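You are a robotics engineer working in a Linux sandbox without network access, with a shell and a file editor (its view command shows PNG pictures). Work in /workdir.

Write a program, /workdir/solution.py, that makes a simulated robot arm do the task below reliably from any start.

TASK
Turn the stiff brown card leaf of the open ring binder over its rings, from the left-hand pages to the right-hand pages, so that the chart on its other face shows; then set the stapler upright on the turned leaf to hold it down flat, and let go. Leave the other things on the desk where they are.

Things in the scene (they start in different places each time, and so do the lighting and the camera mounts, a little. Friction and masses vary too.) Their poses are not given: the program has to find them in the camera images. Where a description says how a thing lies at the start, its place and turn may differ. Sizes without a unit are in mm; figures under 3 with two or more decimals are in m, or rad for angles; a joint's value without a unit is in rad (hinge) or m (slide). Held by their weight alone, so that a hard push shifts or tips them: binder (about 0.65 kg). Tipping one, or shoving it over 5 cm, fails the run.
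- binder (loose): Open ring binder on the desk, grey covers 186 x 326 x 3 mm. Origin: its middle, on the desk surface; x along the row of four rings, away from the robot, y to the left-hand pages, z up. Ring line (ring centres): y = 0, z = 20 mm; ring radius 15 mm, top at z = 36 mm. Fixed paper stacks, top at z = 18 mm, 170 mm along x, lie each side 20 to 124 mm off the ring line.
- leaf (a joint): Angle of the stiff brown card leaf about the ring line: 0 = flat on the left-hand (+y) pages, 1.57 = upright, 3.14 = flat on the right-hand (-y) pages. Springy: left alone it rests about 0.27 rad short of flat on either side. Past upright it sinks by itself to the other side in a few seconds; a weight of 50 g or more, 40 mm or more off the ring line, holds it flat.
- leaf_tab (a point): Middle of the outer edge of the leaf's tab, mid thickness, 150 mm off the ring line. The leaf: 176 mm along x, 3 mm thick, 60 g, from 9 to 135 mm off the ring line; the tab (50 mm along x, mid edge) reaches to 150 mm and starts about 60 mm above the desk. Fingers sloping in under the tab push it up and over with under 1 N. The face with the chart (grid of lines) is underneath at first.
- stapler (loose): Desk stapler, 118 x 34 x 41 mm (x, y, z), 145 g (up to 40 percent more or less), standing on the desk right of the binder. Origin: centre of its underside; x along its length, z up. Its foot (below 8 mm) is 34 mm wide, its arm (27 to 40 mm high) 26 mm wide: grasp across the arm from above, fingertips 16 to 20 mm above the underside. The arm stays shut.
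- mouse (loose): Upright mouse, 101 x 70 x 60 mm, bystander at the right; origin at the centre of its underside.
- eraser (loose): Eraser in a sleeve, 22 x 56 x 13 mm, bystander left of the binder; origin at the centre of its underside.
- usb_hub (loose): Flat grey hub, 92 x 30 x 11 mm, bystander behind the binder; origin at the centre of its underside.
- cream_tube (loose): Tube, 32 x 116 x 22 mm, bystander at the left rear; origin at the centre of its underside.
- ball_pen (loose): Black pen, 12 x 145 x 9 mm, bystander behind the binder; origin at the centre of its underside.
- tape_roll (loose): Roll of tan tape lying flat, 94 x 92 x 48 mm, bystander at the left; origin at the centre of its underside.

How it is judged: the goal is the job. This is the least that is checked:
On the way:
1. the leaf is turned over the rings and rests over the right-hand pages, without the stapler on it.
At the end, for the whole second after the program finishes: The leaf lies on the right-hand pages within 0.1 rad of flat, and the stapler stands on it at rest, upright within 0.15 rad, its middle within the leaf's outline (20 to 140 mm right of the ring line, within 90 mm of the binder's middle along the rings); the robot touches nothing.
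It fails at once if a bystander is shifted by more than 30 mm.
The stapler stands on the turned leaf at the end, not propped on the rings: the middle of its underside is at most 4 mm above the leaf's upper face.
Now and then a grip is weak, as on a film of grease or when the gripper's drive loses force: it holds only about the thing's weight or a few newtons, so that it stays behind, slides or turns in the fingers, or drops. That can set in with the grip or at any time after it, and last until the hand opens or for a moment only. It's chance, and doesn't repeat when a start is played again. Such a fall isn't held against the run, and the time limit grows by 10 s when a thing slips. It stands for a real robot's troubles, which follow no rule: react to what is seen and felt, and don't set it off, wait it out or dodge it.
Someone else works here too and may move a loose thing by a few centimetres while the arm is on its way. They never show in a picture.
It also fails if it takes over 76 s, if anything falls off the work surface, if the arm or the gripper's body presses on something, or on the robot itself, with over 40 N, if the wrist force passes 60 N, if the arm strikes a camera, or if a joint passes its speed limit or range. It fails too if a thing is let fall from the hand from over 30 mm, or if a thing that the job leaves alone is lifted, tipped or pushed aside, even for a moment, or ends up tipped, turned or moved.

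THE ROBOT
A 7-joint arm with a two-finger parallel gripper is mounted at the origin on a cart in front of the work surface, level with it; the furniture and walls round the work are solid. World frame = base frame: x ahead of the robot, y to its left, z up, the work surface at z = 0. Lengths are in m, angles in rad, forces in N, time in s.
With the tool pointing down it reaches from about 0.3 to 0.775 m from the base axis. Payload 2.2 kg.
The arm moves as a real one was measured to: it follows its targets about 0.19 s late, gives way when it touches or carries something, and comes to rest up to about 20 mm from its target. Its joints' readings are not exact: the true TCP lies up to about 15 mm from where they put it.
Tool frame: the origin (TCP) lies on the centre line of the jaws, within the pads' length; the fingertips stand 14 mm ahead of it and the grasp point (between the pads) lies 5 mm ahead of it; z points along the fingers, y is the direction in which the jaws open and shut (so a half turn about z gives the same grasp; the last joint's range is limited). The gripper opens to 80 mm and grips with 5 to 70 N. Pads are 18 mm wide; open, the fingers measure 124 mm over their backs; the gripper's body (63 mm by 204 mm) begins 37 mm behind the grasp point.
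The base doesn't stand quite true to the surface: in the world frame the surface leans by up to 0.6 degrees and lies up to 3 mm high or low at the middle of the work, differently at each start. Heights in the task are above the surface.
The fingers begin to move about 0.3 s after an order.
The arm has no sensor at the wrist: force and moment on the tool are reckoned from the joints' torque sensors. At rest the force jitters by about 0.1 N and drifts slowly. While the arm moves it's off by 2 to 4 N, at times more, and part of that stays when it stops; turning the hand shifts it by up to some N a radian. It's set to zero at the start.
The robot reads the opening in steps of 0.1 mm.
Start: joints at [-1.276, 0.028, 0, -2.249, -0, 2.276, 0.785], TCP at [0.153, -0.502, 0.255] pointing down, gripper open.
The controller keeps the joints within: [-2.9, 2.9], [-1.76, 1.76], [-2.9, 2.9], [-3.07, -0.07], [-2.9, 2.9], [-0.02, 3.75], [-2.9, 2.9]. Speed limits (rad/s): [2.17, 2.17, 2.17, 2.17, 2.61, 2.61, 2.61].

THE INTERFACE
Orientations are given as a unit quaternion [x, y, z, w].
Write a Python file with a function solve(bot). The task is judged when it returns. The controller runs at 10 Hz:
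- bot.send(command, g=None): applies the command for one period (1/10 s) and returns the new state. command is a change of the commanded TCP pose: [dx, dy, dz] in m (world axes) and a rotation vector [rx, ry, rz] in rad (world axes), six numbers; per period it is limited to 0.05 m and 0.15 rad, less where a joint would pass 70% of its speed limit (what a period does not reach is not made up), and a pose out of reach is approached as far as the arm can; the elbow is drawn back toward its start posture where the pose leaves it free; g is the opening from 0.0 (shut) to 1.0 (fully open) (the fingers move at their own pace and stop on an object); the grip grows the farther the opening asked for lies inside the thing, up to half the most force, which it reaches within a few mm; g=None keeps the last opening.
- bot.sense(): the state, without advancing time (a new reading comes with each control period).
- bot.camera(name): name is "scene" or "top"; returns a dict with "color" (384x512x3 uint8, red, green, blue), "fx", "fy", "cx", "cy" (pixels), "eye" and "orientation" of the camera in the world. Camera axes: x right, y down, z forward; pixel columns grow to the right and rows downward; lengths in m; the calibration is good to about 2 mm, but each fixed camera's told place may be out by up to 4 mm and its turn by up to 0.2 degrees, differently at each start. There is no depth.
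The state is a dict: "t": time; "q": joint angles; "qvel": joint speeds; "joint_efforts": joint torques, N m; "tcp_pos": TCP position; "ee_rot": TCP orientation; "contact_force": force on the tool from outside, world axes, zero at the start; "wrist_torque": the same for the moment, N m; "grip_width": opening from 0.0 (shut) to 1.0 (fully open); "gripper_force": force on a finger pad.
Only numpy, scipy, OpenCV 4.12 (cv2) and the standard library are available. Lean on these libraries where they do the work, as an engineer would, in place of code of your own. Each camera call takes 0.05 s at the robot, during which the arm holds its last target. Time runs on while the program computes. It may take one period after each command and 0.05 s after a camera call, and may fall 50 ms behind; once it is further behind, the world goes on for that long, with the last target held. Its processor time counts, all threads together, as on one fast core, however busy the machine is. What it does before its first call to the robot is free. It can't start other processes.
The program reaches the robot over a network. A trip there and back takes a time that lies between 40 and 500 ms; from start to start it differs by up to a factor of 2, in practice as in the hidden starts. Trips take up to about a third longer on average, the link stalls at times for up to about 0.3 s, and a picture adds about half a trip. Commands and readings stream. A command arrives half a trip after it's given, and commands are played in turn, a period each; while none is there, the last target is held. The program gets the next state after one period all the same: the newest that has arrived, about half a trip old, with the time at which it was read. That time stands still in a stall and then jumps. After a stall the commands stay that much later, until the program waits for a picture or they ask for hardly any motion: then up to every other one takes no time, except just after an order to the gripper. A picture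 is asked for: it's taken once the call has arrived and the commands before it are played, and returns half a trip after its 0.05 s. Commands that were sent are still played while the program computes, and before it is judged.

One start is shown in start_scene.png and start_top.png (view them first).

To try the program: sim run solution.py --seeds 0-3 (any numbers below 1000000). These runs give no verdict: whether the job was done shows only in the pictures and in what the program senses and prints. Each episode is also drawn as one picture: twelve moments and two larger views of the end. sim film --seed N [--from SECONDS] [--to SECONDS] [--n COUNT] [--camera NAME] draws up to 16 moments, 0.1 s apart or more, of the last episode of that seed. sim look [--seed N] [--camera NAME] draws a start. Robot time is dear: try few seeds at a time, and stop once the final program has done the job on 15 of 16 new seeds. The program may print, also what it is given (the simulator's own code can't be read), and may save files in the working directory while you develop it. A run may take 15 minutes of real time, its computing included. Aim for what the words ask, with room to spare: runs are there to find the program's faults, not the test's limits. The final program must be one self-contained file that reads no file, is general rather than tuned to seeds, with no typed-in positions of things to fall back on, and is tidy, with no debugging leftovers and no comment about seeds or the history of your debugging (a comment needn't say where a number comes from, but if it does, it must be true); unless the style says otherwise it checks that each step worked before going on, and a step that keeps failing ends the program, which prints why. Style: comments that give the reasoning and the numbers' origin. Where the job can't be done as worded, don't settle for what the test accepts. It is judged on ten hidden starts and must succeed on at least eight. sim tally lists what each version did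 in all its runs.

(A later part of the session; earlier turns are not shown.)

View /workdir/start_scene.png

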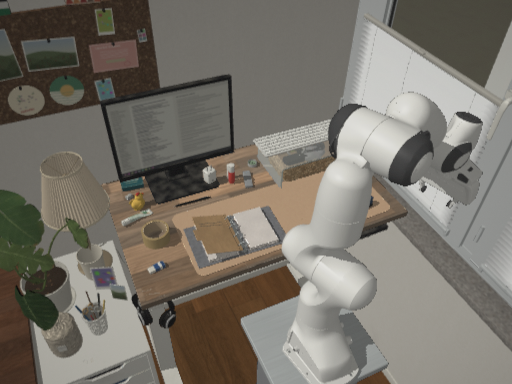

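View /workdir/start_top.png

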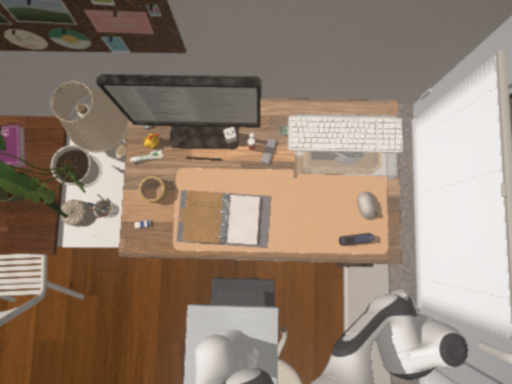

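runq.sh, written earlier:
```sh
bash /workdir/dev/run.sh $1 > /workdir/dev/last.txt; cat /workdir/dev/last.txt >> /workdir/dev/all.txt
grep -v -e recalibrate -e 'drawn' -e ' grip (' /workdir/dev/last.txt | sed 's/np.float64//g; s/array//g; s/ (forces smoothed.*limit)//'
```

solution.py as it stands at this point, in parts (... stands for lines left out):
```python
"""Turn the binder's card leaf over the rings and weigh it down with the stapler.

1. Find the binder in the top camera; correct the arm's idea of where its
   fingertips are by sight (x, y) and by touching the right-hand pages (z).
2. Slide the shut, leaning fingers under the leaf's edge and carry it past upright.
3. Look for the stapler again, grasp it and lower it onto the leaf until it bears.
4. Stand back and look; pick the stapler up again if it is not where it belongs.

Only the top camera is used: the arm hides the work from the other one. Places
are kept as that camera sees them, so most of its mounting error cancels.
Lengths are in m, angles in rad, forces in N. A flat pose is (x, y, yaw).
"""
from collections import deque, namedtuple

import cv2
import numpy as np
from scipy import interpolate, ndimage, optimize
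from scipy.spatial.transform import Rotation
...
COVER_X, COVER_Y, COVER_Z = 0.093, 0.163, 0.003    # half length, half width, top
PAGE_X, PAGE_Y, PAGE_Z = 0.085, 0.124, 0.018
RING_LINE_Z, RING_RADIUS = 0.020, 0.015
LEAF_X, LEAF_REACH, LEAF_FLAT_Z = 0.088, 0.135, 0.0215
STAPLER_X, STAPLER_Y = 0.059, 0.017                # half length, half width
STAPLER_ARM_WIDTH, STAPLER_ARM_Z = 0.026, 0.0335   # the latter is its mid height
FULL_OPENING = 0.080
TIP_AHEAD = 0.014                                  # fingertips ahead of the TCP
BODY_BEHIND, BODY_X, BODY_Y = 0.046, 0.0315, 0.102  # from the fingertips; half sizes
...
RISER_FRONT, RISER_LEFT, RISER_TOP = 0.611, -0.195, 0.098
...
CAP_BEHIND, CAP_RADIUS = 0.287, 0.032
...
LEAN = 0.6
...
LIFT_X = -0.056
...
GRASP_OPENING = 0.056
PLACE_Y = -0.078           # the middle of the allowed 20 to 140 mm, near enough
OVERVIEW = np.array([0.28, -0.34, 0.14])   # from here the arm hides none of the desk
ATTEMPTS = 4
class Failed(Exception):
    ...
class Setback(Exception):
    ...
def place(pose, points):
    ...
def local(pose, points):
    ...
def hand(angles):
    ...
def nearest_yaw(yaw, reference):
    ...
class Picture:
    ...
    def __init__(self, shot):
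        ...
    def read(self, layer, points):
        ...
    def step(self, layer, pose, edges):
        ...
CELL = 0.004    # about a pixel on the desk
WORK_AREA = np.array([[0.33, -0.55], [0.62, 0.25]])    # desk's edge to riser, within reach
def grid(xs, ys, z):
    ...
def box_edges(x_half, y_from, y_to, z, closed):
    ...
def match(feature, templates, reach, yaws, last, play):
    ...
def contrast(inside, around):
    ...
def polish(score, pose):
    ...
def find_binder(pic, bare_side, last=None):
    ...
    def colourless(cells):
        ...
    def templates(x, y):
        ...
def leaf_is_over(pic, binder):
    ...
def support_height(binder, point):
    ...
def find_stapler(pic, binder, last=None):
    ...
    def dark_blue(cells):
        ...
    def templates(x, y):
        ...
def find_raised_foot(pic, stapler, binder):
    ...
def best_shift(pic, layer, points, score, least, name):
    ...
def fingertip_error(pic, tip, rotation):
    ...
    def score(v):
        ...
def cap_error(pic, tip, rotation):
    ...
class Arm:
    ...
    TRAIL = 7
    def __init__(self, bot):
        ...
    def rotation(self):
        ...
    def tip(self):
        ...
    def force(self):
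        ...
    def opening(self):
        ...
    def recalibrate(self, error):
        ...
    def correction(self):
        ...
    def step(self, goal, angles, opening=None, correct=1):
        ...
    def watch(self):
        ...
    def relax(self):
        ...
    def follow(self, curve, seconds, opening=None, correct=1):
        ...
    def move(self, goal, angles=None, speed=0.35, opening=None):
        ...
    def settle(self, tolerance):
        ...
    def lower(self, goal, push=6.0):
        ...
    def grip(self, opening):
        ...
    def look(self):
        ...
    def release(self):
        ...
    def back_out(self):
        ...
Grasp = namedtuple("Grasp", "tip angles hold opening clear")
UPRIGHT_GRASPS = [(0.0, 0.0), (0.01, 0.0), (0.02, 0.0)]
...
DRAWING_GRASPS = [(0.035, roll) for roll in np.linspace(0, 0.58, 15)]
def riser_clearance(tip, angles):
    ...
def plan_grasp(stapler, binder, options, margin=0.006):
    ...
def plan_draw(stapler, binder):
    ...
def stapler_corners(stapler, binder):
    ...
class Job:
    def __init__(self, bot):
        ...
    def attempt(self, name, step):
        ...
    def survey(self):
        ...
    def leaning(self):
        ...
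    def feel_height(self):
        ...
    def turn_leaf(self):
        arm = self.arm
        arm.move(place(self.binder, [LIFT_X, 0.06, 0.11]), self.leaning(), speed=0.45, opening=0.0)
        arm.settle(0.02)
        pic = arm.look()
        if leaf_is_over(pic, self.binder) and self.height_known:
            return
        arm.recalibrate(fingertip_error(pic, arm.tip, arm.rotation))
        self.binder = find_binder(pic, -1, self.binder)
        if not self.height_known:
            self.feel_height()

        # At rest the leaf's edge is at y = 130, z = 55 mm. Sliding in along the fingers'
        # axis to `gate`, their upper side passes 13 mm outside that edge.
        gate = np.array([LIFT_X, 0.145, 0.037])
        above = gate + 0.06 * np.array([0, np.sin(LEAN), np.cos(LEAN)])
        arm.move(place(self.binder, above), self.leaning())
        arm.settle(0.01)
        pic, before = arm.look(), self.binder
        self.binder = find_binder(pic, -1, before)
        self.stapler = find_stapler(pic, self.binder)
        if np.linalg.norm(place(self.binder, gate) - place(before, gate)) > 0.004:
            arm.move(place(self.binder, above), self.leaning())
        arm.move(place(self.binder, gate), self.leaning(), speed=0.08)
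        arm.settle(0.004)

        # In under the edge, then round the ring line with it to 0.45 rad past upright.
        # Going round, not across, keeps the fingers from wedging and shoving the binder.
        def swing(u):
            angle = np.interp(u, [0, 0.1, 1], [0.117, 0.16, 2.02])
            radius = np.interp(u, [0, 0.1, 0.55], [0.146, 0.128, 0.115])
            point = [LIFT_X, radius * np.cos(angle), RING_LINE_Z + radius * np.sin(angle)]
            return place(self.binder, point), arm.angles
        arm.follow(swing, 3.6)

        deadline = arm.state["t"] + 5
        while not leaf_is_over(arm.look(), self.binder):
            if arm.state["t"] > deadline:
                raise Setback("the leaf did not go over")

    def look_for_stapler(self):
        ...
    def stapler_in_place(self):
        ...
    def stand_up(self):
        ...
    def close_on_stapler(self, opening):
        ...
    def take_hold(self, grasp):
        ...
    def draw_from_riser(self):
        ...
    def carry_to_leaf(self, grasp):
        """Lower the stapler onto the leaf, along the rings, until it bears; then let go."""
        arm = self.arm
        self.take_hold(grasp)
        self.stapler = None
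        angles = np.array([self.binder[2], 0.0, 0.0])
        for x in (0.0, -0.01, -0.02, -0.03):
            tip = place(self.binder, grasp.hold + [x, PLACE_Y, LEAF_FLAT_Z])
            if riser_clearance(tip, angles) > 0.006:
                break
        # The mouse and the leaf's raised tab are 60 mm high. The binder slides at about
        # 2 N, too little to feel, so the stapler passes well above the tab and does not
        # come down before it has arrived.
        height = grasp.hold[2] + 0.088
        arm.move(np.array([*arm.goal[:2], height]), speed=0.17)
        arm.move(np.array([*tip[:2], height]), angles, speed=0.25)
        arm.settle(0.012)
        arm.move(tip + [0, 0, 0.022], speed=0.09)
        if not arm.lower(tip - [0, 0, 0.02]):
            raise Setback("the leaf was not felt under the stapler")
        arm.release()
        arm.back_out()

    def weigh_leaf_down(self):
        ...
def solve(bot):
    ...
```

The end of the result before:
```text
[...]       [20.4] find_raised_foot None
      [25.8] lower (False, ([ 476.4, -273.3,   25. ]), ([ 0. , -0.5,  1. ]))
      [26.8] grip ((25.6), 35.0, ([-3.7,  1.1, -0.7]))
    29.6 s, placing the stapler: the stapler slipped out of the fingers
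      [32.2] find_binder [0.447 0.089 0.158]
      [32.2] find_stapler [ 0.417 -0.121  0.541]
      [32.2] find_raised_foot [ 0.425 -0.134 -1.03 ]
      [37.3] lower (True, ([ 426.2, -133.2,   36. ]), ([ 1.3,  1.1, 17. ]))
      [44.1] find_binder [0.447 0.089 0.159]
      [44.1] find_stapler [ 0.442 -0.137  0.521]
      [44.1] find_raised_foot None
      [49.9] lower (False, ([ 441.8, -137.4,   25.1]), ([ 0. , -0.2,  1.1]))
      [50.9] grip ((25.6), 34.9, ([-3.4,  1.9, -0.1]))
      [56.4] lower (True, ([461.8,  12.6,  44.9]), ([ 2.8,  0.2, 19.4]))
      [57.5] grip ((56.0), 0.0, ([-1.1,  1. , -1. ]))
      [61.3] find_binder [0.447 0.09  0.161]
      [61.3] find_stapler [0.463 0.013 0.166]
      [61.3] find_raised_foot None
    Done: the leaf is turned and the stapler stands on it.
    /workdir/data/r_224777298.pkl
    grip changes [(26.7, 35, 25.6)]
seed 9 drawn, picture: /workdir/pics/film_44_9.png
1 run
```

```bash
cd /workdir; python3 - <<'E'
s=open('solution.py').read()
def rep(a,b):
    global s
    assert s.count(a)==1,a
    s=s.replace(a,b)
rep('''        if not arm.lower(tip - [0, 0, 0.02]):
            raise Setback("the leaf was not felt under the stapler")
''','''        felt = arm.lower(tip - [0, 0, 0.02])
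        if felt and arm.tip[2] > tip[2] + 0.012:
            # Too soon: the stapler may hang askew in the fingers, and a firmer push levels it.
            felt = arm.lower(tip - [0, 0, 0.02], push=12.0)
        if not felt:
            raise Setback("the leaf was not felt under the stapler")
''')
rep('''3. Look for the stapler again, grasp it and lower it onto the leaf until it bears.
4. Stand back and look; pick the stapler up again if it is not where it belongs.
''','''3. Look for the stapler again, draw it away from the keyboard riser if the hand has
   no room there, grasp it and lower it onto the leaf until it bears.
4. Stand back and look. If the stapler has slipped or is not where it belongs,
   go back to 3, standing it up first if it has fallen on its side.
''')
rep('''        if leaf_is_over(pic, self.binder) and self.height_known:
            return
''','''        if self.height_known and leaf_is_over(pic, self.binder):
            return    # it has sunk over since the last attempt
''')
open('solution.py','w').write(s)
E
sed -n '275,700p' solution.py; cat > dev/diff.py <<'E'
import pickle,sys,re,numpy as np,cv2
fs=re.findall(r'/workdir/data/r_\d+.pkl',open('/workdir/dev/last.txt').read()); rows=[]
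for f in fs:
    log,pics=pickle.load(open(f,'rb')); a,b=[p[0]['color'][115:290,100:420,::-1] for p in(pics[0],pics[-1])]
    rows.append(np.hstack([a,b,np.clip(cv2.absdiff(a,b).astype(int)*3,0,255).astype(np.uint8)]))
if len(rows)%2: rows.append(rows[0]*0)
cv2.imwrite('/workdir/pics/v.png',np.vstack([np.hstack(rows[i:i+2]) for i in range(0,len(rows),2)]))
E
bash dev/runq.sh 200-205 | grep -v -e take_hold -e raised; python3 dev/diff.py
```

View /workdir/pics/v.png

```text
    """
    pads = grid([-0.004, 0, 0.004], [-0.014, -0.009, -0.004], -0.009).reshape(-1, 3)
    fingers = grid([-0.011, 0.011], [-0.019, -0.014, -0.009], -0.009).reshape(-1, 3)
    beyond = grid([-0.004, 0, 0.004], [0.005], -0.009).reshape(-1, 3)
    points = tip + rotation.apply(np.vstack([pads, fingers, beyond])[:, [2, 0, 1]])

    def score(v):
        return 0.6 * v[:, 9:15].mean(1) + 0.4 * v[:, 15:].mean(1) - v[:, :9].mean(1)
    return best_shift(pic, pic.red, points, score, 0.25, "fingertips")


def cap_error(pic, tip, rotation):
    """The same for an upright hand, whose fingers are hidden, from the wrist's cap."""
    turn = np.linspace(0, 2 * np.pi, 24, endpoint=False)
    circle = np.c_[np.cos(turn), np.sin(turn), 0 * turn]
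    rings = np.vstack([(CAP_RADIUS + 0.003) * circle, (CAP_RADIUS - 0.003) * circle])
    points = tip + rotation.apply(rings - [0, 0, CAP_BEHIND])
    return best_shift(pic, pic.light, points,
                      lambda v: np.tanh((v[:, :24] - v[:, 24:]) / 0.5).mean(1), 0.4, "wrist cap")


# ---------------------------------------------------------------- moving

class Arm:
    """Moves the point between the fingertips, in the frame of the pictures and the desk."""

    # Tracking lag (0.19 s) and a network trip: readings trail by up to this many periods.
    TRAIL = 7

    def __init__(self, bot):
        self.bot = bot
        self.state = bot.sense()
        self.offset = np.zeros(3)      # true place less the joints' reckoning
        self.goal = self.tip
        self.angles = self.rotation.as_euler("ZYX") * [1, 1, 0]
        self.trail = deque([(self.goal, self.angles)] * self.TRAIL, self.TRAIL)
        self.forces = deque([self.force] * 10, 10)
        self.fresh = True              # false while the link stalls
        self.holding = False

    @property
    def rotation(self):
        return Rotation.from_quat(self.state["ee_rot"])

    @property
    def tip(self):
        return self.state["tcp_pos"] + self.rotation.apply([0, 0, TIP_AHEAD]) + self.offset

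    @property
    def force(self):
        return np.asarray(self.state["contact_force"])

    @property
    def opening(self):
        return self.state["grip_width"] * FULL_OPENING

    def recalibrate(self, error):
        """Take in that the fingertips are really at tip + error; nothing moves."""
        self.offset = self.offset + error
        self.goal = self.goal + error
        self.trail = deque([(p + error, a) for p, a in self.trail], self.TRAIL)

    def correction(self):
        """Integral action against joint friction and sag, for slow motion only.

        The error is taken to the nearest point of the recent path, so that
        merely being late does not count.
        """
        fix = np.zeros(6)
        path = np.array([p for p, _ in self.trail])
        legs = np.diff(path, axis=0)
        if self.fresh and np.linalg.norm(legs, axis=1).max() < 0.015:
            share = ((self.tip - path[:-1]) * legs).sum(1) / ((legs ** 2).sum(1) + 1e-12)
            gaps = path[:-1] + np.clip(share, 0, 1)[:, None] * legs - self.tip
            fix[:3] = 0.14 * np.clip(min(gaps, key=np.linalg.norm), -0.02, 0.02)
            if np.linalg.norm(self.trail[0][1] - self.angles) < 0.02:
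                fix[3:] = 0.08 * (hand(self.angles) * self.rotation.inv()).as_rotvec()
        return fix

    def step(self, goal, angles, opening=None, correct=1):
        """One control period; `correct` masks the integral action."""
        old, new = hand(self.angles), hand(angles)
        shift = goal - self.goal - new.apply([0, 0, TIP_AHEAD]) + old.apply([0, 0, TIP_AHEAD])
        command = np.r_[shift, (new * old.inv()).as_rotvec()] + self.correction() * correct
        before = self.state["t"]
        self.state = self.bot.send(command, None if opening is None else opening / FULL_OPENING)
        self.fresh = self.state["t"] > before
        self.goal, self.angles = np.array(goal, float), np.array(angles, float)
        self.trail.append((self.goal, self.angles))
        self.forces.append(self.force)

    def watch(self):
        """Stop on losing the stapler or on a knock (the reading's own error is 2 to 4 N)."""
        if self.holding and self.opening < 0.5 * STAPLER_ARM_WIDTH:
            self.holding = False
            raise Setback("the stapler slipped out of the fingers")
        earlier = self.forces[0]
        if np.linalg.norm(self.force - earlier) > 18 and np.linalg.norm(self.force) > np.linalg.norm(earlier):
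            self.relax()
            raise Setback("the hand ran into something")

    def relax(self):
        """Stop pressing: make the place where the hand stands its goal."""
        self.step(self.tip, self.angles, correct=0)
        self.trail.extend([(self.goal, self.angles)] * self.TRAIL)
        self.forces.extend([self.force] * len(self.forces))

    def follow(self, curve, seconds, opening=None, correct=1):
        """Run along curve(0..1) -> (goal, angles), easing in and out."""
        periods = int(np.ceil(10 * seconds))
        for u in np.arange(1, periods + 1) / periods:
            self.step(*curve(u * u * (3 - 2 * u)), opening, correct)
            self.watch()

    def move(self, goal, angles=None, speed=0.35, opening=None):
        """Go straight to a pose. Speeds are peak values, 1.5 times the mean."""
        start, first = self.goal, self.angles
        way = goal - start
        turn = np.zeros(3) if angles is None else angles - first
        seconds = 0.2 + 1.5 * max(np.linalg.norm(way) / speed, np.linalg.norm(turn) / 1.2)
        self.follow(lambda u: (start + u * way, first + u * turn), seconds, opening)

    def settle(self, tolerance):
        """Wait, for 2.5 s at most, until the hand is nearly still and near its goal.

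        Whatever a joint's speed limit cuts from a fast move is lost, so only this
        tells that the hand has arrived.
        """
        for _ in range(25):
            before = self.tip
            self.step(self.goal, self.angles)
            self.watch()
            if (self.fresh and np.linalg.norm(self.tip - before) < 0.001
                    and np.linalg.norm(self.tip - self.goal) < tolerance):
                return
        if np.linalg.norm(self.tip - self.goal) > tolerance + 0.008:
            raise Setback("the arm did not reach its goal")

    def lower(self, goal, push=6.0):
        """Go down to a goal at 30 mm/s; stop and return True if something pushes back.

        The arm gives about 1 mm per N, so the commands still on their way when
        the push is felt add only some 10 N.
        """
        free = np.median(self.forces, axis=0)[2]
        waited = 0
        while waited < 15:
            way = goal - self.goal
            left = np.linalg.norm(way)
            if left < 1e-6 and self.tip[2] - goal[2] < 0.0015:
                break
            waited += left < 1e-6
            advance = way * min(1.0, 0.003 / max(left, 1e-9)) * self.fresh
            self.step(self.goal + advance, self.angles, correct=(1, 1, left < 1e-6, 1, 1, 1))
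            if self.force[2] - free > push:
                self.relax()
                return True
            self.watch()
        return False

    def grip(self, opening):
        """Move the fingers, which start 0.3 s late, and wait until they have stopped."""
        widths = deque(maxlen=3)
        for period in range(25):
            self.step(self.goal, self.angles, opening, correct=0)
            if self.fresh:
                widths.append(self.opening)
            if period >= 8 and np.ptp(widths) < 0.0005:
                return

    def look(self):
        pic = Picture(self.bot.camera("top"))
        self.state = self.bot.sense()
        return pic

    def release(self):
        self.holding = False
        self.grip(GRASP_OPENING)

    def back_out(self):
        """Withdraw along the fingers to above everything, putting down first what is held."""
        self.relax()
        if self.holding:
            self.lower(np.array([*self.goal[:2], 0.005]))
            self.release()
        back = hand(self.angles).apply([0, 0, -1])
        self.move(self.goal + back * max(0.0, 0.11 - self.goal[2]) / back[2], speed=0.2)


# ---------------------------------------------------------------- the job

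# tip: fingertip goal; hold: the same in the stapler's frame; clear: of the riser.
Grasp = namedtuple("Grasp", "tip angles hold opening clear")
UPRIGHT_GRASPS = [(0.0, 0.0), (0.01, 0.0), (0.02, 0.0)]
# Close to the riser the gripper's wide body only fits if it is rolled to pass over
# the riser's top. Beyond 0.58 rad its other end would come too near the desk.
DRAWING_GRASPS = [(0.035, roll) for roll in np.linspace(0, 0.58, 15)]


def riser_clearance(tip, angles):
    """Least distance of the gripper body's front face from the riser; negative inside."""
    face = grid([-BODY_X, BODY_X], np.linspace(-BODY_Y, BODY_Y, 52), -BODY_BEHIND).reshape(-1, 3)
    x, y, z = (tip + hand(angles).apply(face)).T
    return np.max([RISER_FRONT - x, y - RISER_LEFT, z - RISER_TOP], axis=0).min()


def plan_grasp(stapler, binder, options, margin=0.006):
    """First of some grasps across the stapler's arm that clears the riser, else the last.

    An option is (offset toward the stapler's nearer end, roll of the hand toward the robot).
    """
    yaw = nearest_yaw(stapler[2], binder[2])    # at most a quarter turn to come
    for offset, roll in options:
        angles = np.array([yaw, 0.0, -np.sign(yaw) * roll])
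        # The fingertips go to 24 mm above the underside, not the 16 to 20 suggested:
        # the pads still cover the whole arm, and the body passes 10 mm above the mouse.
        hold = ([-np.copysign(offset, np.cos(yaw)), 0, STAPLER_ARM_Z]
                + hand(angles * [0, 0, 1]).apply([0, 0, 0.0095]))
        tip = place((*stapler[:2], yaw), hold + [0, 0, support_height(binder, stapler)])
        clear = riser_clearance(tip, angles) > margin
        if clear:
            break
    # The far fingertip, 10 mm thick, has to fit between the stapler and the riser.
    room = (RISER_FRONT - 0.003 - tip[0]) / max(abs(hand(angles).apply([0, 1, 0])[0]), 0.1)
    return Grasp(tip, angles, hold, np.clip(2 * (room - 0.010), 0.038, GRASP_OPENING), clear)


def plan_draw(stapler, binder):
    """The shift that brings the stapler far enough from the riser for an upright grasp."""
    for dx in np.arange(-0.02, -0.121, -0.01):
        if plan_grasp(stapler + [dx, 0, 0], binder, UPRIGHT_GRASPS[:2], margin=0.012).clear:
            break
    # The mouse is on the stapler's right, so keep left as far as the binder allows.
    for dy in (0.04, 0.02, 0.0, -0.02):
        if stapler_corners(stapler + [dx, dy, 0], binder)[:, 1].max() < -COVER_Y - 0.04:
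            break
    return np.array([dx, dy, 0.0])


def stapler_corners(stapler, binder):
    """The corners of the stapler's foot in the binder's frame."""
    corners = grid([-STAPLER_X, STAPLER_X], [-STAPLER_Y, STAPLER_Y], 0.0).reshape(-1, 3)
    return local(binder, place(stapler, corners))


class Job:
    def __init__(self, bot):
        self.arm = Arm(bot)
        self.binder = None
        self.stapler = None
        self.raised_foot = None
        self.height_known = False

    def attempt(self, name, step):
        for _ in range(ATTEMPTS):
            try:
                return step()
            except Setback as why:
                print(f"{self.arm.state['t']:.1f} s, {name}: {why}")
                self.arm.back_out()
        raise Failed(f"{name} went wrong {ATTEMPTS} times")

    def survey(self):
        self.binder = find_binder(self.arm.look(), -1)

    def leaning(self):
        """Hand angles with the jaws along the rings and the fingers sloping in from the left."""
        return np.array([self.binder[2] + np.pi / 2, LEAN, 0.0])

    def feel_height(self):
        """Correct the arm's height by touching the right-hand pages."""
        arm = self.arm
        arm.move(place(self.binder, [-0.04, -0.075, PAGE_Z + 0.028]), self.leaning())
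        arm.settle(0.02)
        if not arm.lower(arm.goal - [0, 0, 0.06]):
            raise Setback("the pages were not felt")
        # Leaning, the fingertips touch with their lower edge, 2 mm below their middle
        # (from comparing this touch with upright ones on the desk).
        error = PAGE_Z + 0.002 - arm.tip[2]
        if abs(error) > 0.02:
            raise Setback("something other than the pages was felt")
        arm.recalibrate(np.array([0, 0, error]))
        self.height_known = True
        arm.move(place(self.binder, [LIFT_X, -0.05, 0.075]))

    def turn_leaf(self):
        arm = self.arm
        arm.move(place(self.binder, [LIFT_X, 0.06, 0.11]), self.leaning(), speed=0.45, opening=0.0)
        arm.settle(0.02)
        pic = arm.look()
        if self.height_known and leaf_is_over(pic, self.binder):
            return    # it has sunk over since the last attempt
        arm.recalibrate(fingertip_error(pic, arm.tip, arm.rotation))
        self.binder = find_binder(pic, -1, self.binder)
        if not self.height_known:
            self.feel_height()

        # At rest the leaf's edge is at y = 130, z = 55 mm. Sliding in along the fingers'
        # axis to `gate`, their upper side passes 13 mm outside that edge.
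        gate = np.array([LIFT_X, 0.145, 0.037])
        above = gate + 0.06 * np.array([0, np.sin(LEAN), np.cos(LEAN)])
        arm.move(place(self.binder, above), self.leaning())
        arm.settle(0.01)
        pic, before = arm.look(), self.binder
        self.binder = find_binder(pic, -1, before)
        self.stapler = find_stapler(pic, self.binder)
        if np.linalg.norm(place(self.binder, gate) - place(before, gate)) > 0.004:
            arm.move(place(self.binder, above), self.leaning())
        arm.move(place(self.binder, gate), self.leaning(), speed=0.08)
        arm.settle(0.004)

        # In under the edge, then round the ring line with it to 0.45 rad past upright.
        # Going round, not across, keeps the fingers from wedging and shoving the binder.
        def swing(u):
            angle = np.interp(u, [0, 0.1, 1], [0.117, 0.16, 2.02])
            radius = np.interp(u, [0, 0.1, 0.55], [0.146, 0.128, 0.115])
            point = [LIFT_X, radius * np.cos(angle), RING_LINE_Z + radius * np.sin(angle)]
            return place(self.binder, point), arm.angles
        arm.follow(swing, 3.6)

        deadline = arm.state["t"] + 5
        while not leaf_is_over(arm.look(), self.binder):
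            if arm.state["t"] > deadline:
                raise Setback("the leaf did not go over")

    def look_for_stapler(self):
        """Find the stapler from close by, as it may have been moved, or else from afar."""
        arm = self.arm
        views = [(OVERVIEW, None)]
        if self.stapler is not None and support_height(self.binder, self.stapler) == 0:
            x, y, yaw = self.stapler
            # The wrist hides 70 mm in front of the fingers; 30 mm more allow for a move.
            x -= 0.1 + STAPLER_X * abs(np.cos(yaw))
            views.insert(0, (np.array([max(x, OVERVIEW[0]), min(y, -0.25), 0.11]), self.stapler))
        for spot, last in views:
            arm.move(spot, np.zeros(3), speed=0.4, opening=GRASP_OPENING)
            arm.settle(0.02)
            pic = arm.look()
            self.binder = find_binder(pic, +1, self.binder)
            self.stapler = find_stapler(pic, self.binder, last)
            if self.stapler is not None:
                self.raised_foot = find_raised_foot(pic, self.stapler, self.binder)
                arm.recalibrate(cap_error(pic, arm.tip, arm.rotation))
                return
        raise Setback("the stapler cannot be made out")

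    def stapler_in_place(self):
        """Whether the stapler stands well inside the leaf's outline and clear of the rings."""
        if self.raised_foot is not None:
            return False
        corners = stapler_corners(self.stapler, self.binder)
        x, y, _ = corners.mean(0)
        return abs(x) < 0.065 and -0.12 < y < -0.04 and corners[:, 1].max() < -RING_RADIUS - 0.005

    def stand_up(self):
        """Roll a fallen stapler back onto its foot with the shut fingertips.

        The hand is too wide to turn it a quarter turn near the desk. So the fingers
        press on the foot's upper edge and pull it over the lower one; from about
        55 degrees on, the stapler falls upright by itself.
        """
        arm, edge = self.arm, self.raised_foot
        support = support_height(self.binder, self.stapler)
        top, on_leaf = support + 2 * STAPLER_Y, support == LEAF_FLAT_Z
        yaw = nearest_yaw(edge[2], 0.0)
        # Leaning the way they pull, the fingers bear right above the lower edge,
        # which then needs little friction to stay put.
        angles = np.array([yaw, 0.3 * np.cos(edge[2] - yaw), 0.0])
        arm.move(place(edge, [0, 0, 0.1]), angles, opening=0.0)
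        arm.settle(0.012)
        arm.move(place(edge, [0, 0, top + 0.022]), speed=0.12)
        arm.settle(0.004)
        if not arm.lower(place(edge, [0, 0, top - 0.015])) or arm.tip[2] > top + 0.012:
            raise Setback("the fallen stapler's foot was not felt")
        start, top = np.array([*arm.goal[:2], edge[2]]), arm.goal[2]

        # Pulled the other way the stapler only slides, which makes room for the roll
        # if the binder (from the leaf: its rings) or the riser is in the way.
        for retreat in np.arange(0, 0.071, 0.01):
            x, y, _ = abs(local(self.binder, place(start, [0.09 - retreat, 0, 0])))
            blocked = x < COVER_X + 0.02 and y < (RING_RADIUS if on_leaf else COVER_Y - 0.01)
            if not blocked and riser_clearance(place(start, [0.06 - retreat, 0, top - 0.02]), angles) > 0:
                break

        # Aiming 8 mm too low presses with about 8 N. The pull follows the edge's arc
        # and then runs on until the fingers are clear of the standing stapler.
        way = np.array([[0, 0, 0], [0, 0, -0.008], [-retreat, 0, -0.008], [0.018 - retreat, 0, -0.009],
                        [0.04 - retreat, 0, -0.019], [0.06 - retreat, 0, -0.015]])
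        times = np.cumsum([0, 0.4, 0.01 + 20 * retreat, 0.7, 0.9, 0.6])
        path = interpolate.interp1d(times / times[-1], place(start, way + [0, 0, top]), axis=0)
        arm.follow(lambda u: (path(u), angles), times[-1], correct=0)
        arm.follow(lambda u: (arm.goal, angles), 0.5, correct=0)    # let the arm catch up
        arm.back_out()

    def close_on_stapler(self, opening):
        """Shut the fingers on the stapler's arm; a grip that feels weak is taken again."""
        arm = self.arm
        for _ in range(ATTEMPTS):
            arm.grip(0.0)
            width, force = arm.opening, arm.state["gripper_force"]
            on_arm = abs(width - STAPLER_ARM_WIDTH) < 0.005
            if on_arm and force > 20:    # a sound grip gives 35 N
                arm.holding = True
                return
            arm.grip(opening)
            if not on_arm:
                raise Setback(f"the fingers closed to {1000 * width:.0f} mm, not on the stapler's arm")
            print(f"{arm.state['t']:.1f} s: the grip had only {force:.0f} N; gripping again")
        raise Setback("the grip stays weak")

    def take_hold(self, grasp):
        """Go over the stapler, above mouse and leaf, then down the fingers' axis, and grip."""
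        arm = self.arm
        back = hand(grasp.angles).apply([0, 0, -1])
        arm.move(grasp.tip + 0.08 * back, grasp.angles, opening=grasp.opening)
        arm.settle(0.012)
        arm.move(grasp.tip + 0.034 * back, speed=0.12)
        arm.settle(0.004)
        if arm.lower(grasp.tip):
            raise Setback("the hand met something on its way down to the stapler")
        self.close_on_stapler(grasp.opening)

    def draw_from_riser(self):
        """Slide the stapler toward the robot. A rolled grip holds only two edges of its
        arm, which will do on the desk but is too unsure for carrying it."""
        arm = self.arm
seed 200: ran (38.68 s, 0.21 s of it while the program computed)
  peaks: {'wrist_N': 11.86, 'joint_speed': 0.46}
  printed:
      [0.2] find_binder [ 0.529  0.094 -0.182]
      [5.1] fingertips score 0.67
      [5.1] find_binder [ 0.529  0.094 -0.183]
      [8.0] lower (True, ([476.1,  27.2,  25.8]), ([-0.1, -0.4, 39.8]))
      [10.6] find_binder [ 0.529  0.094 -0.183]
      [10.6] find_stapler [ 0.503 -0.284  0.917]
      [20.1] find_binder [ 0.529  0.094 -0.18 ]
      [20.1] find_stapler [ 0.503 -0.284  0.917]
      [20.1] wrist cap score 0.82
      [25.3] lower (False, ([ 502.6, -284.3,   24.6]), ([-0.3, -0.5,  0.6]))
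      [32.6] lower (True, ([513.8,  17.2,  46.1]), ([-1.2,  0.2, 20.6]))
      [37.2] find_binder [ 0.529  0.094 -0.179]
      [37.2] find_stapler [0.511 0.018 2.969]
      [37.2] wrist cap score 0.77
    Done: the leaf is turned and the stapler stands on it.
    /workdir/data/r_224871289.pkl
    grip changes [(26.1, 35, 25.6)]
seed 201: ran (40.91 s, 0.21 s of it while the program computed)
  peaks: {'wrist_N': 14.3, 'joint_speed': 0.33}
  printed:
      [0.1] find_binder [0.51  0.115 0.047]
      [5.2] fingertips score 0.65
      [5.2] find_binder [0.51  0.115 0.046]
      [8.4] lower (True, ([471.8,  37.8,  23. ]), ([-1.8, -0.2, 37. ]))
      [11.3] find_binder [0.51  0.115 0.049]
      [11.3] find_stapler [ 0.482 -0.384  0.814]
      [22.0] find_binder [0.51  0.114 0.055]
      [22.0] find_stapler [ 0.482 -0.383  0.825]
      [22.0] wrist cap score 0.76
      [26.9] lower (False, ([ 482. , -383.5,   25.5]), ([-0.2, -0.4,  1.5]))
      [34.8] lower (True, ([517.2,  36.4,  44.5]), ([ 2.7,  0.1, 19. ]))
      [39.5] find_binder [0.51  0.114 0.058]
      [39.5] find_stapler [0.511 0.036 0.081]
      [39.5] wrist cap score 0.78
    Done: the leaf is turned and the stapler stands on it.
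    /workdir/data/r_224868386.pkl
    grip changes [(27.7, 35, 25.6)]
seed 202: ran (40.82 s, 0.23 s of it while the program computed)
  peaks: {'wrist_N': 13.48, 'joint_speed': 0.33}
  printed:
      [0.3] find_binder [0.494 0.036 0.107]
      [5.7] fingertips score 0.76
      [5.7] find_binder [0.494 0.036 0.107]
      [8.7] lower (True, ([462.3, -43.5,  23.1]), ([ 0.1, -0.5, 37.1]))
      [11.3] find_binder [0.495 0.036 0.11 ]
      [11.3] find_stapler [ 0.473 -0.412  2.801]
      [21.6] find_binder [0.495 0.035 0.109]
      [21.6] find_stapler [ 0.474 -0.412  2.805]
      [21.6] wrist cap score 0.76
      [26.6] lower (False, ([ 473.8, -412. ,   25. ]), ([ 0.2, -0.4,  1. ]))
      [34.7] lower (True, ([502.8, -42.5,  45.5]), ([-0.5, -0.1, 20. ]))
      [39.4] find_binder [0.495 0.035 0.114]
      [39.4] find_stapler [ 0.504 -0.04   0.122]
      [39.4] wrist cap score 0.80
    Done: the leaf is turned and the stapler stands on it.
    /workdir/data/r_224862205.pkl
    grip changes [(27.6, 35, 25.6)]
seed 203: ran (38.05 s, 0.21 s of it while the program computed)
  peaks: {'wrist_N': 12.09, 'joint_speed': 0.45}; upsets: ['stapler was moved 23 mm at 19.0 s']
  printed:
      [0.2] find_binder [ 0.49   0.027 -0.146]
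      [5.4] fingertips score 0.79
      [5.4] find_binder [ 0.491  0.027 -0.152]
      [8.2] lower (True, ([440.3, -41.8,  26. ]), ([-0. , -0.3, 40. ]))
      [10.9] find_binder [ 0.491  0.027 -0.152]
      [10.9] find_stapler [ 0.519 -0.271  0.667]
      [20.3] find_binder [ 0.491  0.027 -0.148]
      [20.3] find_stapler [ 0.507 -0.251  0.672]
      [20.3] wrist cap score 0.86
      [25.4] lower (False, ([ 506.3, -251.5,   24.6]), ([-0.4, -0.2,  0.6]))
      [32.3] lower (True, ([479.8, -50.7,  44.7]), ([ 0.6, -0.3, 19.2]))
      [36.6] find_binder [ 0.491  0.027 -0.148]
      [36.6] find_stapler [ 0.477 -0.048  3.013]
      [36.6] wrist cap score 0.82
    Done: the leaf is turned and the stapler stands on it.
    /workdir/data/r_224872618.pkl
    grip changes [(26.5, 35, 25.6)]
seed 204: ran (40.84 s, 0.2 s of it while the program computed)
  peaks: {'wrist_N': 14.71, 'joint_speed': 0.33}
  printed:
      [0.2] find_binder [ 0.497  0.017 -0.155]
      [5.7] fingertips score 0.69
      [5.7] find_binder [ 0.497  0.017 -0.152]
      [8.8] lower (True, ([445.7, -51.1,  26.6]), ([-0.4, -0.2, 40.6]))
      [11.6] find_binder [ 0.497  0.017 -0.154]
      [11.6] find_stapler [ 0.48  -0.39   0.302]
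      [22.5] find_binder [ 0.497  0.016 -0.152]
      [22.5] find_stapler [ 0.48  -0.39   0.298]
      [22.5] wrist cap score 0.77
      [27.5] lower (False, ([ 480.6, -390.5,   24.7]), ([ 0.3, -0.5,  0.7]))
      [34.7] lower (True, ([485.1, -61.6,  46.4]), ([-0.4, -0.1, 20.9]))
      [39.4] find_binder [ 0.497  0.015 -0.153]
      [39.4] find_stapler [ 0.485 -0.062  2.999]
      [39.4] wrist cap score 0.81
    Done: the leaf is turned and the stapler stands on it.
    /workdir/data/r_224905556.pkl
    grip changes [(28.4, 35, 25.6)]
seed 205: ran (39.99 s, 0.21 s of it while the program computed)
  peaks: {'wrist_N': 11.26, 'joint_speed': 0.34}; upsets: ['stapler was moved 21 mm at 19.0 s']
  printed:
      [0.2] find_binder [ 0.546  0.09  -0.174]
      [5.5] fingertips score 0.80
      [5.5] find_binder [ 0.547  0.09  -0.178]
      [8.4] lower (True, ([493.9,  23.4,  25.5]), ([ 0. , -0.2, 39.5]))
      [11.0] find_binder [ 0.546  0.09  -0.171]
      [11.0] find_stapler [ 0.531 -0.356 -0.035]
      [20.4] find_binder [ 0.547  0.091 -0.173]
      [20.4] find_stapler [ 0.528 -0.378  3.087]
      [20.4] wrist cap score 0.88
      [25.5] lower (False, ([ 528.7, -378.3,   25.2]), ([ 0.5, -0.6,  1.2]))
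      [33.5] lower (True, ([531.9,  13.5,  46. ]), ([-1.3, -0.3, 20.5]))
      [38.5] find_binder [ 0.547  0.091 -0.174]
      [38.5] find_stapler [0.531 0.015 2.995]
      [38.5] wrist cap score 0.87
    Done: the leaf is turned and the stapler stands on it.
    /workdir/data/r_224915429.pkl
    grip changes [(26.5, 35, 25.6)]
6 run
```

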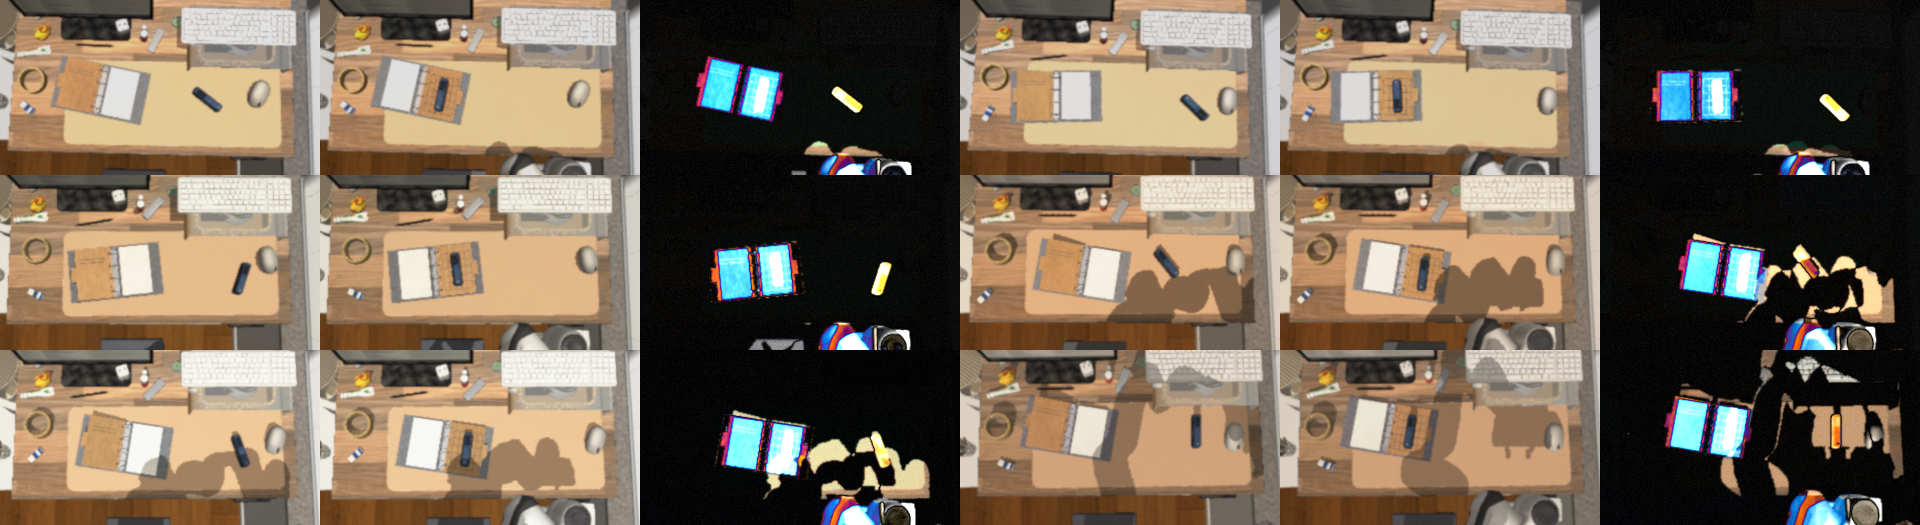

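```bash
cd /workdir; python3 - <<'E'
s=open('solution.py').read()
def rep(a,b):
    global s
    assert s.count(a)==1,a
    s=s.replace(a,b)
rep('''        """Move the fingers, which start 0.3 s late, and wait until they have stopped."""
        widths = deque(maxlen=3)
        for period in range(25):
''','''        """Wait, for 2.5 s at most, until the fingers have set off (0.3 s late) and stopped again."""
        start = self.opening
        widths = deque([start], 3)
        for _ in range(25):
''')
rep("if period >= 8 and np.ptp(widths) < 0.0005:","if abs(self.opening - start) > 0.002 and np.ptp(widths) < 0.0005:")
rep("force > 20:    # a sound","force > 28:    # a sound")
rep('''        if self.stapler is not None and support_height(self.binder, self.stapler) == 0:
            x, y, yaw = self.stapler
            # The wrist hides 70 mm in front of the fingers; 30 mm more allow for a move.
            x -= 0.1 + STAPLER_X * abs(np.cos(yaw))
            views.insert(0, (np.array([max(x, OVERVIEW[0]), min(y, -0.25), 0.11]), self.stapler))
''','''        if self.stapler is not None:
            x, y, yaw = self.stapler
            # The wrist hides 70 mm in front of the fingers; 30 mm more allow for a move.
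            # Keeping to the right leaves the binder in view.
            x -= 0.1 + STAPLER_X * abs(np.cos(yaw))
            close = np.array([max(x, OVERVIEW[0]), min(y, -0.25), 0.11])
            on_desk = support_height(self.binder, self.stapler) == 0
            views.insert(0, (close if on_desk else OVERVIEW, self.stapler))
''')
rep('"""Find the stapler from close by, as it may have been moved, or else from afar."""','"""Find the stapler near where it was, as it may have been moved, or else anywhere."""')
rep('''            raise Setback("the leaf was not felt under the stapler")
        arm.release()
''','''            raise Setback("the leaf was not felt under the stapler")
        self.stapler = np.array([*tip[:2], self.binder[2]])
        arm.release()
''')
rep('''    pads = grid([-0.004, 0, 0.004], [-0.014, -0.009, -0.004], -0.009).reshape(-1, 3)
    fingers = grid([-0.011, 0.011], [-0.019, -0.014, -0.009], -0.009).reshape(-1, 3)
    beyond = grid([-0.004, 0, 0.004], [0.005], -0.009).reshape(-1, 3)
    points = tip + rotation.apply(np.vstack([pads, fingers, beyond])[:, [2, 0, 1]])
''','''    def upper_side(ys, zs):    # tool axes, mm from the tip; the pads are 18 wide
        return [(-9, y, z) for y in ys for z in zs]

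    pads = upper_side([-4, 0, 4], [-14, -9, -4])
    fingers = upper_side([-11, 11], [-19, -14, -9])
    beyond = upper_side([-4, 0, 4], [5])
    points = tip + rotation.apply(np.array(pads + fingers + beyond) / 1000)
''')
rep('''        earlier = self.forces[0]
        if np.linalg.norm(self.force - earlier) > 18 and np.linalg.norm(self.force) > np.linalg.norm(earlier):
''','''        now, earlier = self.force, self.forces[0]
        if np.linalg.norm(now - earlier) > 18 and np.linalg.norm(now) > np.linalg.norm(earlier):
''')
open('solution.py','w').write(s)
E
for s in 71 94; do bash dev/runq.sh $s | grep -v -e take_hold -e raised; done; sed -n 1,275p solution.py
```

```text
seed 71: ran (50.83 s, 0.2 s of it while the program computed)
  peaks: {'wrist_N': 11.4, 'joint_speed': 0.4}; upsets: ['stapler was moved 26 mm at 6.4 s']
  printed:
      [0.2] find_binder [ 0.47  -0.068  0.075]
      [5.4] fingertips score 0.43
      [5.4] find_binder [ 0.47  -0.068  0.073]
      [8.4] lower (True, ([ 435.3, -145.4,   21.8]), ([-0.1,  0.1, 35.8]))
      [10.9] find_binder [ 0.471 -0.068  0.083]
      [10.9] find_stapler [ 0.551 -0.405  0.851]
      [20.8] find_binder [ 0.471 -0.07   0.082]
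      [20.8] find_stapler [ 0.551 -0.405  0.85 ]
      [20.8] wrist cap score 0.50
      [20.8] plan_draw [-0.05  0.04  0.  ]
      [25.7] lower (False, ([ 529.3, -433.9,   25.7]), ([-1.1, -0.1,  0.9]))
      [33.3] find_binder [ 0.471 -0.07   0.082]
      [33.3] find_stapler [ 0.499 -0.363  0.798]
      [33.3] wrist cap score 0.64
      [38.5] lower (False, ([ 498.1, -362.3,   25.1]), ([-0.7,  0.3,  1.1]))
      [45.2] lower (True, ([ 478.5, -149.7,   43.9]), ([ 0.9, -1.6, 18.4]))
      [49.3] find_binder [ 0.471 -0.07   0.083]
      [49.3] find_stapler [ 0.477 -0.148  0.096]
      [49.3] wrist cap score 0.67
    Done: the leaf is turned and the stapler stands on it.
    /workdir/data/r_225036301.pkl
    grip changes [(26.6, 34, 27.6), (39.4, 35, 25.6)]
1 run
seed 94: ran (54.31 s, 0.28 s of it while the program computed)
  peaks: {'wrist_N': 14.02, 'joint_speed': 0.46}; upsets: ['stapler was moved 22 mm at 19.3 s']
  printed:
      [0.2] find_binder [ 0.502  0.045 -0.256]
      [5.2] fingertips score 0.82
      [5.2] find_binder [ 0.501  0.045 -0.256]
      [8.3] lower (True, ([443. , -17.4,  24.1]), ([-0.8,  0.2, 38.1]))
      [11.0] find_binder [ 0.502  0.045 -0.254]
      [11.0] find_stapler [ 0.529 -0.393  0.95 ]
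      [21.0] find_binder [ 0.501  0.044 -0.256]
      [21.0] find_stapler [ 0.542 -0.409  0.959]
      [21.0] wrist cap score 0.78
      [21.0] plan_draw [-0.04  0.04  0.  ]
      [26.5] lower (False, ([ 524.5, -439.6,   26.1]), ([-0.7,  0.3,  1.4]))
      [34.9] find_binder [ 0.501  0.044 -0.255]
      [34.9] find_stapler [ 0.493 -0.363  0.932]
      [34.9] wrist cap score 0.83
      [40.6] lower (False, ([ 493.5, -362. ,   24.3]), ([0.6, 1.4, 0.3]))
      [48.3] lower (True, ([481.5, -32.3,  45.9]), ([ 0.1, -0.5, 20.4]))
      [52.8] find_binder [ 0.501  0.044 -0.255]
      [52.8] find_stapler [ 0.477 -0.03   2.904]
      [52.8] wrist cap score 0.79
    Done: the leaf is turned and the stapler stands on it.
    /workdir/data/r_225154886.pkl
    grip changes [(27.4, 46, 27.4), (41.6, 35, 25.6), (48.9, 15, 25.8)]
1 run
"""Turn the binder's card leaf over the rings and weigh it down with the stapler.

1. Find the binder in the top camera; correct the arm's idea of where its
   fingertips are by sight (x, y) and by touching the right-hand pages (z).
2. Slide the shut, leaning fingers under the leaf's edge and carry it past upright.
3. Look for the stapler again, draw it away from the keyboard riser if the hand has
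   no room there, grasp it and lower it onto the leaf until it bears.
4. Stand back and look. If the stapler has slipped or is not where it belongs,
   go back to 3, standing it up first if it has fallen on its side.

Only the top camera is used: the arm hides the work from the other one. Places
are kept as that camera sees them, so most of its mounting error cancels.
Lengths are in m, angles in rad, forces in N. A flat pose is (x, y, yaw).
"""
from collections import deque, namedtuple

import cv2
import numpy as np
from scipy import interpolate, ndimage, optimize
from scipy.spatial.transform import Rotation

# Sizes from the task description.
COVER_X, COVER_Y, COVER_Z = 0.093, 0.163, 0.003    # half length, half width, top
PAGE_X, PAGE_Y, PAGE_Z = 0.085, 0.124, 0.018
RING_LINE_Z, RING_RADIUS = 0.020, 0.015
LEAF_X, LEAF_REACH, LEAF_FLAT_Z = 0.088, 0.135, 0.0215
STAPLER_X, STAPLER_Y = 0.059, 0.017                # half length, half width
STAPLER_ARM_WIDTH, STAPLER_ARM_Z = 0.026, 0.0335   # the latter is its mid height
FULL_OPENING = 0.080
TIP_AHEAD = 0.014                                  # fingertips ahead of the TCP
BODY_BEHIND, BODY_X, BODY_Y = 0.046, 0.0315, 0.102  # from the fingertips; half sizes

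# The keyboard riser is furniture and solid. Its front and top were measured by
# touching them with the gripper, its left end in the pictures.
RISER_FRONT, RISER_LEFT, RISER_TOP = 0.611, -0.195, 0.098

# The dark round cap on the wrist, on the tool's axis; measured in the pictures.
CAP_BEHIND, CAP_RADIUS = 0.287, 0.032

# At this lean the top camera sees the fingertips, the fingers slope gently enough
# to lift the leaf's edge, and the gripper's body stays 10 mm above the tape roll.
LEAN = 0.6
# The fingers go under the edge just on the robot's side of the tab. The edge is
# 15 mm further in there, and the tape roll can stand 10 mm from the cover in
# front of the tab itself.
LIFT_X = -0.056

# 15 mm of room on each side of the stapler's arm. Wider, and a finger could brush
# the mouse, which can stand 30 mm from the stapler.
GRASP_OPENING = 0.056
PLACE_Y = -0.078           # the middle of the allowed 20 to 140 mm, near enough
OVERVIEW = np.array([0.28, -0.34, 0.14])   # from here the arm hides none of the desk
ATTEMPTS = 4


class Failed(Exception):
    """The job cannot go on."""


class Setback(Exception):
    """A step went wrong in a way that another attempt may mend."""


def place(pose, points):
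    """World coordinates of points given in the frame of a flat pose."""
    return Rotation.from_euler("z", pose[2]).apply(points) + [pose[0], pose[1], 0.0]


def local(pose, points):
    """The inverse of place()."""
    return Rotation.from_euler("z", -pose[2]).apply(np.subtract(points, [pose[0], pose[1], 0.0]))


def hand(angles):
    """Tool rotation for (yaw, pitch, roll); at (0, 0, 0) it points down, jaws along y."""
    return Rotation.from_euler("ZYX", np.add(angles, [0.0, 0.0, np.pi]))


def nearest_yaw(yaw, reference):
    """Of the two half-turn twins of a yaw, the one nearer the reference."""
    return reference + (yaw - reference + np.pi / 2) % np.pi - np.pi / 2


# ---------------------------------------------------------------- seeing

class Picture:
    """A top-camera image that is read at world points."""

    def __init__(self, shot):
        rgb = shot["color"].astype(np.float32)
        self.eye = np.asarray(shot["eye"], float)
        self.axes = Rotation.from_quat(shot["orientation"]).as_matrix()
        self.focal = np.array([shot["fx"], shot["fy"]])
        self.centre = np.array([shot["cx"], shot["cy"]])
        # Steps in log brightness are alike in light and in shadow.
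        self.red = np.log(rgb[..., 0] + 10)
        self.light = np.log(rgb.mean(2) + 10)
        # Above about 0.1 on desk, mat and leaf, shadowed or not; near 0 on paper,
        # cover and robot; negative on the blue stapler.
        self.warmth = (rgb[..., 0] - rgb[..., 2]) / (rgb.sum(2) + 30)

    def read(self, layer, points):
        seen = (points - self.eye) @ self.axes
        pixel = seen[..., :2] / seen[..., 2:] * self.focal + self.centre
        return ndimage.map_coordinates(layer, [pixel[..., 1], pixel[..., 0]], order=1, mode="nearest")

    def step(self, layer, pose, edges):
        """How much a layer rises across edges, from a pixel (3 mm) inside to one outside."""
        points, outward = edges
        return (self.read(layer, place(pose, points + 0.003 * outward))
                - self.read(layer, place(pose, points - 0.003 * outward)))


CELL = 0.004    # about a pixel on the desk
WORK_AREA = np.array([[0.33, -0.55], [0.62, 0.25]])    # desk's edge to riser, within reach


def grid(xs, ys, z):
    return np.stack(np.broadcast_arrays(*np.meshgrid(xs, ys, indexing="ij"), z), -1)


def box_edges(x_half, y_from, y_to, z, closed):
    """Points and outward normals round a rectangle; the y_from side only if closed."""
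    out = np.sign(y_to - y_from)
    along_x = np.linspace(-x_half, x_half, 16)[1:-1]
    along_y = np.linspace(y_from, y_to, max(5, int(abs(y_to - y_from) / 0.01)))[1:-1]
    sides = [(grid([x_half], along_y, z), [1, 0, 0]), (grid([-x_half], along_y, z), [-1, 0, 0]),
             (grid(along_x, [y_to], z), [0, out, 0])]
    if closed:
        sides.append((grid(along_x, [y_from], z), [0, -out, 0]))
    return (np.vstack([p.reshape(-1, 3) for p, _ in sides]),
            np.vstack([np.tile(n, (p.size // 3, 1)) for p, n in sides]))


def match(feature, templates, reach, yaws, last, play):
    """Best (score, pose) at which all of a set of templates fit a feature of the desk.

    feature maps level points to values and templates(x, y) gives weights out to
    `reach`. The search covers the work area, or `play` around a last known pose.
    """
    low, high = WORK_AREA if last is None else np.clip([last[:2] - play, last[:2] + play], *WORK_AREA)
    border = round(reach / CELL)
    cells = grid(*(np.arange(a - border * CELL, b + (border + 1) * CELL, CELL)
                   for a, b in zip(low, high)), 0.0)
    image = feature(cells).astype(np.float32)
    span = np.arange(-border, border + 1) * CELL
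    u, v = np.meshgrid(span, span, indexing="ij")
    best = (-np.inf, None)
    for yaw in yaws:
        c, s = np.cos(yaw), np.sin(yaw)
        score = np.min([cv2.matchTemplate(image, weights.astype(np.float32), cv2.TM_CCORR)
                        for weights in templates(c * u + s * v, c * v - s * u)], axis=0)
        i, j = np.unravel_index(score.argmax(), score.shape)
        if score[i, j] > best[0]:
            best = (score[i, j], np.array([*cells[i + border, j + border, :2], yaw]))
    return best


def contrast(inside, around):
    """Template for the mean over one region less the mean over another."""
    return inside / inside.sum() - around / around.sum()


def polish(score, pose):
    """Maximise a score over flat poses, starting within a cell or so of the answer."""
    simplex = pose + np.vstack([np.zeros(3), np.diag([CELL, CELL, 0.04])])
    return optimize.minimize(lambda p: -score(p), pose, method="Nelder-Mead",
                             options=dict(initial_simplex=simplex, xatol=5e-4, fatol=2e-3)).x


def find_binder(pic, bare_side, last=None):
    """Binder pose from its half without the leaf (bare_side: +1 left, -1 right).

    That half is a colourless block on warm ground, and the arm never hides it,
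    as it always works on the leaf's side.
    """
    def colourless(cells):
        return np.clip((0.14 - pic.read(pic.warmth, cells)) / 0.12, 0, 1)

    def templates(x, y):
        y = y * bare_side
        block = (abs(x) < COVER_X) & (y > 0) & (y < COVER_Y)
        rim = (abs(x) < COVER_X + 0.02) & (y > 0) & (y < COVER_Y + 0.02) & ~block
        return [contrast(block, rim)]

    yaws = np.arange(-0.6, 0.61, 0.075) if last is None else last[2] + np.arange(-0.3, 0.31, 0.075)
    score, pose = match(colourless, templates, 0.216, yaws, last, 0.07)
    if score < 0.3:
        if last is not None:
            return find_binder(pic, bare_side)
        raise Setback("the binder cannot be made out")

    cover = box_edges(COVER_X, 0.0, bare_side * COVER_Y, COVER_Z, closed=False)
    page = box_edges(PAGE_X, bare_side * 0.02, bare_side * PAGE_Y, PAGE_Z, closed=False)
    return polish(lambda p: np.tanh(pic.step(pic.warmth, p, cover) / 0.15).mean()
                  - 0.5 * np.tanh(pic.step(pic.light, p, page) / 0.5).mean(), pose)


def leaf_is_over(pic, binder):
    """Whether brown card covers the outer part of the white right-hand pages."""
    strip = grid(np.linspace(-0.07, 0.07, 15), np.linspace(-0.105, -0.115, 3), 0.05)
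    return np.median(pic.read(pic.warmth, place(binder, strip.reshape(-1, 3)))) > 0.12


def support_height(binder, point):
    """Height at which a stapler with its middle above this point stands."""
    x, y, _ = abs(local(binder, [point[0], point[1], 0.0]))
    if x < LEAF_X and y < LEAF_REACH:
        return LEAF_FLAT_Z
    return COVER_Z if x < COVER_X and y < COVER_Y else 0.0


def find_stapler(pic, binder, last=None):
    """Stapler pose, or None: a bar darker and bluer than what lies on each of its four sides.

    Shadows and the binder's dark rim always run on past one side or another.
    """
    # Seen from above and aside, the outline of foot and arm together is centred
    # about a third of the way up.
    outline_z = 0.014

    def dark_blue(cells):
        return -pic.read(pic.red + 4 * pic.warmth, cells + [0, 0, outline_z])

    def templates(x, y):
        along, across = abs(x) < STAPLER_X - 0.004, abs(y) < STAPLER_Y - 0.004
        sides = [along & (abs(y - k * (STAPLER_Y + 0.012)) < 0.006) for k in (-1, 1)]
        ends = [across & (abs(x - k * (STAPLER_X + 0.010)) < 0.006) for k in (-1, 1)]
        return [contrast(along & across, beside) for beside in sides + ends]

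    score, pose = match(dark_blue, templates, 0.08, np.arange(0, np.pi, 0.13), last, 0.06)
    if score < 0.4:
        return None

    z = outline_z + support_height(binder, pose)
    pose[:2] += (pic.eye[:2] - pose[:2]) * (z - outline_z) / pic.eye[2]
    edges = box_edges(STAPLER_X, -STAPLER_Y, STAPLER_Y, z, closed=True)
    return polish(lambda p: (np.tanh(pic.step(pic.red, p, edges))
                             + np.tanh(pic.step(pic.warmth, p, edges) / 0.2)).mean(), pose)


def find_raised_foot(pic, stapler, binder):
    """None if the stapler stands; if it lies on its side, the pose of its foot's upper
    edge, with x pointing the way it has to roll to stand again.

    Lying, it shows the bright magazine as a stripe between blue arm and black foot.
    """
    across = np.arange(-24, 25)    # mm
    strip = grid(np.linspace(-0.03, 0.03, 11), across / 1000, support_height(binder, stapler) + 0.027)
    points = place(stapler, strip.reshape(-1, 3))
    red, warmth = (pic.read(layer, points).reshape(11, -1).mean(0) for layer in (pic.red, pic.warmth))
    stripe = red[12:-12] - np.maximum(red[:-24], red[24:])    # arm and foot are 12 mm to each side
    i = stripe.argmax()
    if stripe[i] < 0.35:    # about 1 lying, below 0 standing
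        return None
    side = 1 if warmth[i + 24] > warmth[i] else -1
    edge = place(stapler, [0, across[i + 12] / 1000 + side * 0.014, 0])
    return np.array([*edge[:2], stapler[2] + side * np.pi / 2])


def best_shift(pic, layer, points, score, least, name):
    """The level shift that best lays points of the robot over their image."""
    span = np.arange(-0.022, 0.0221, 0.001)    # arm (15 mm) and camera errors together
    shifts = grid(span, span, 0.0).reshape(-1, 3)
    scores = score(pic.read(layer, points + shifts[:, None]))
    if scores.max() < least:
        raise Setback(f"the {name} cannot be made out")
    return shifts[scores.argmax()]


def fingertip_error(pic, tip, rotation):
    """Where the shut, leaning fingertips are seen, less where they are thought to be.

    Their upper side shows two black pads between pale fingers, with the leaf beyond.
    """
```

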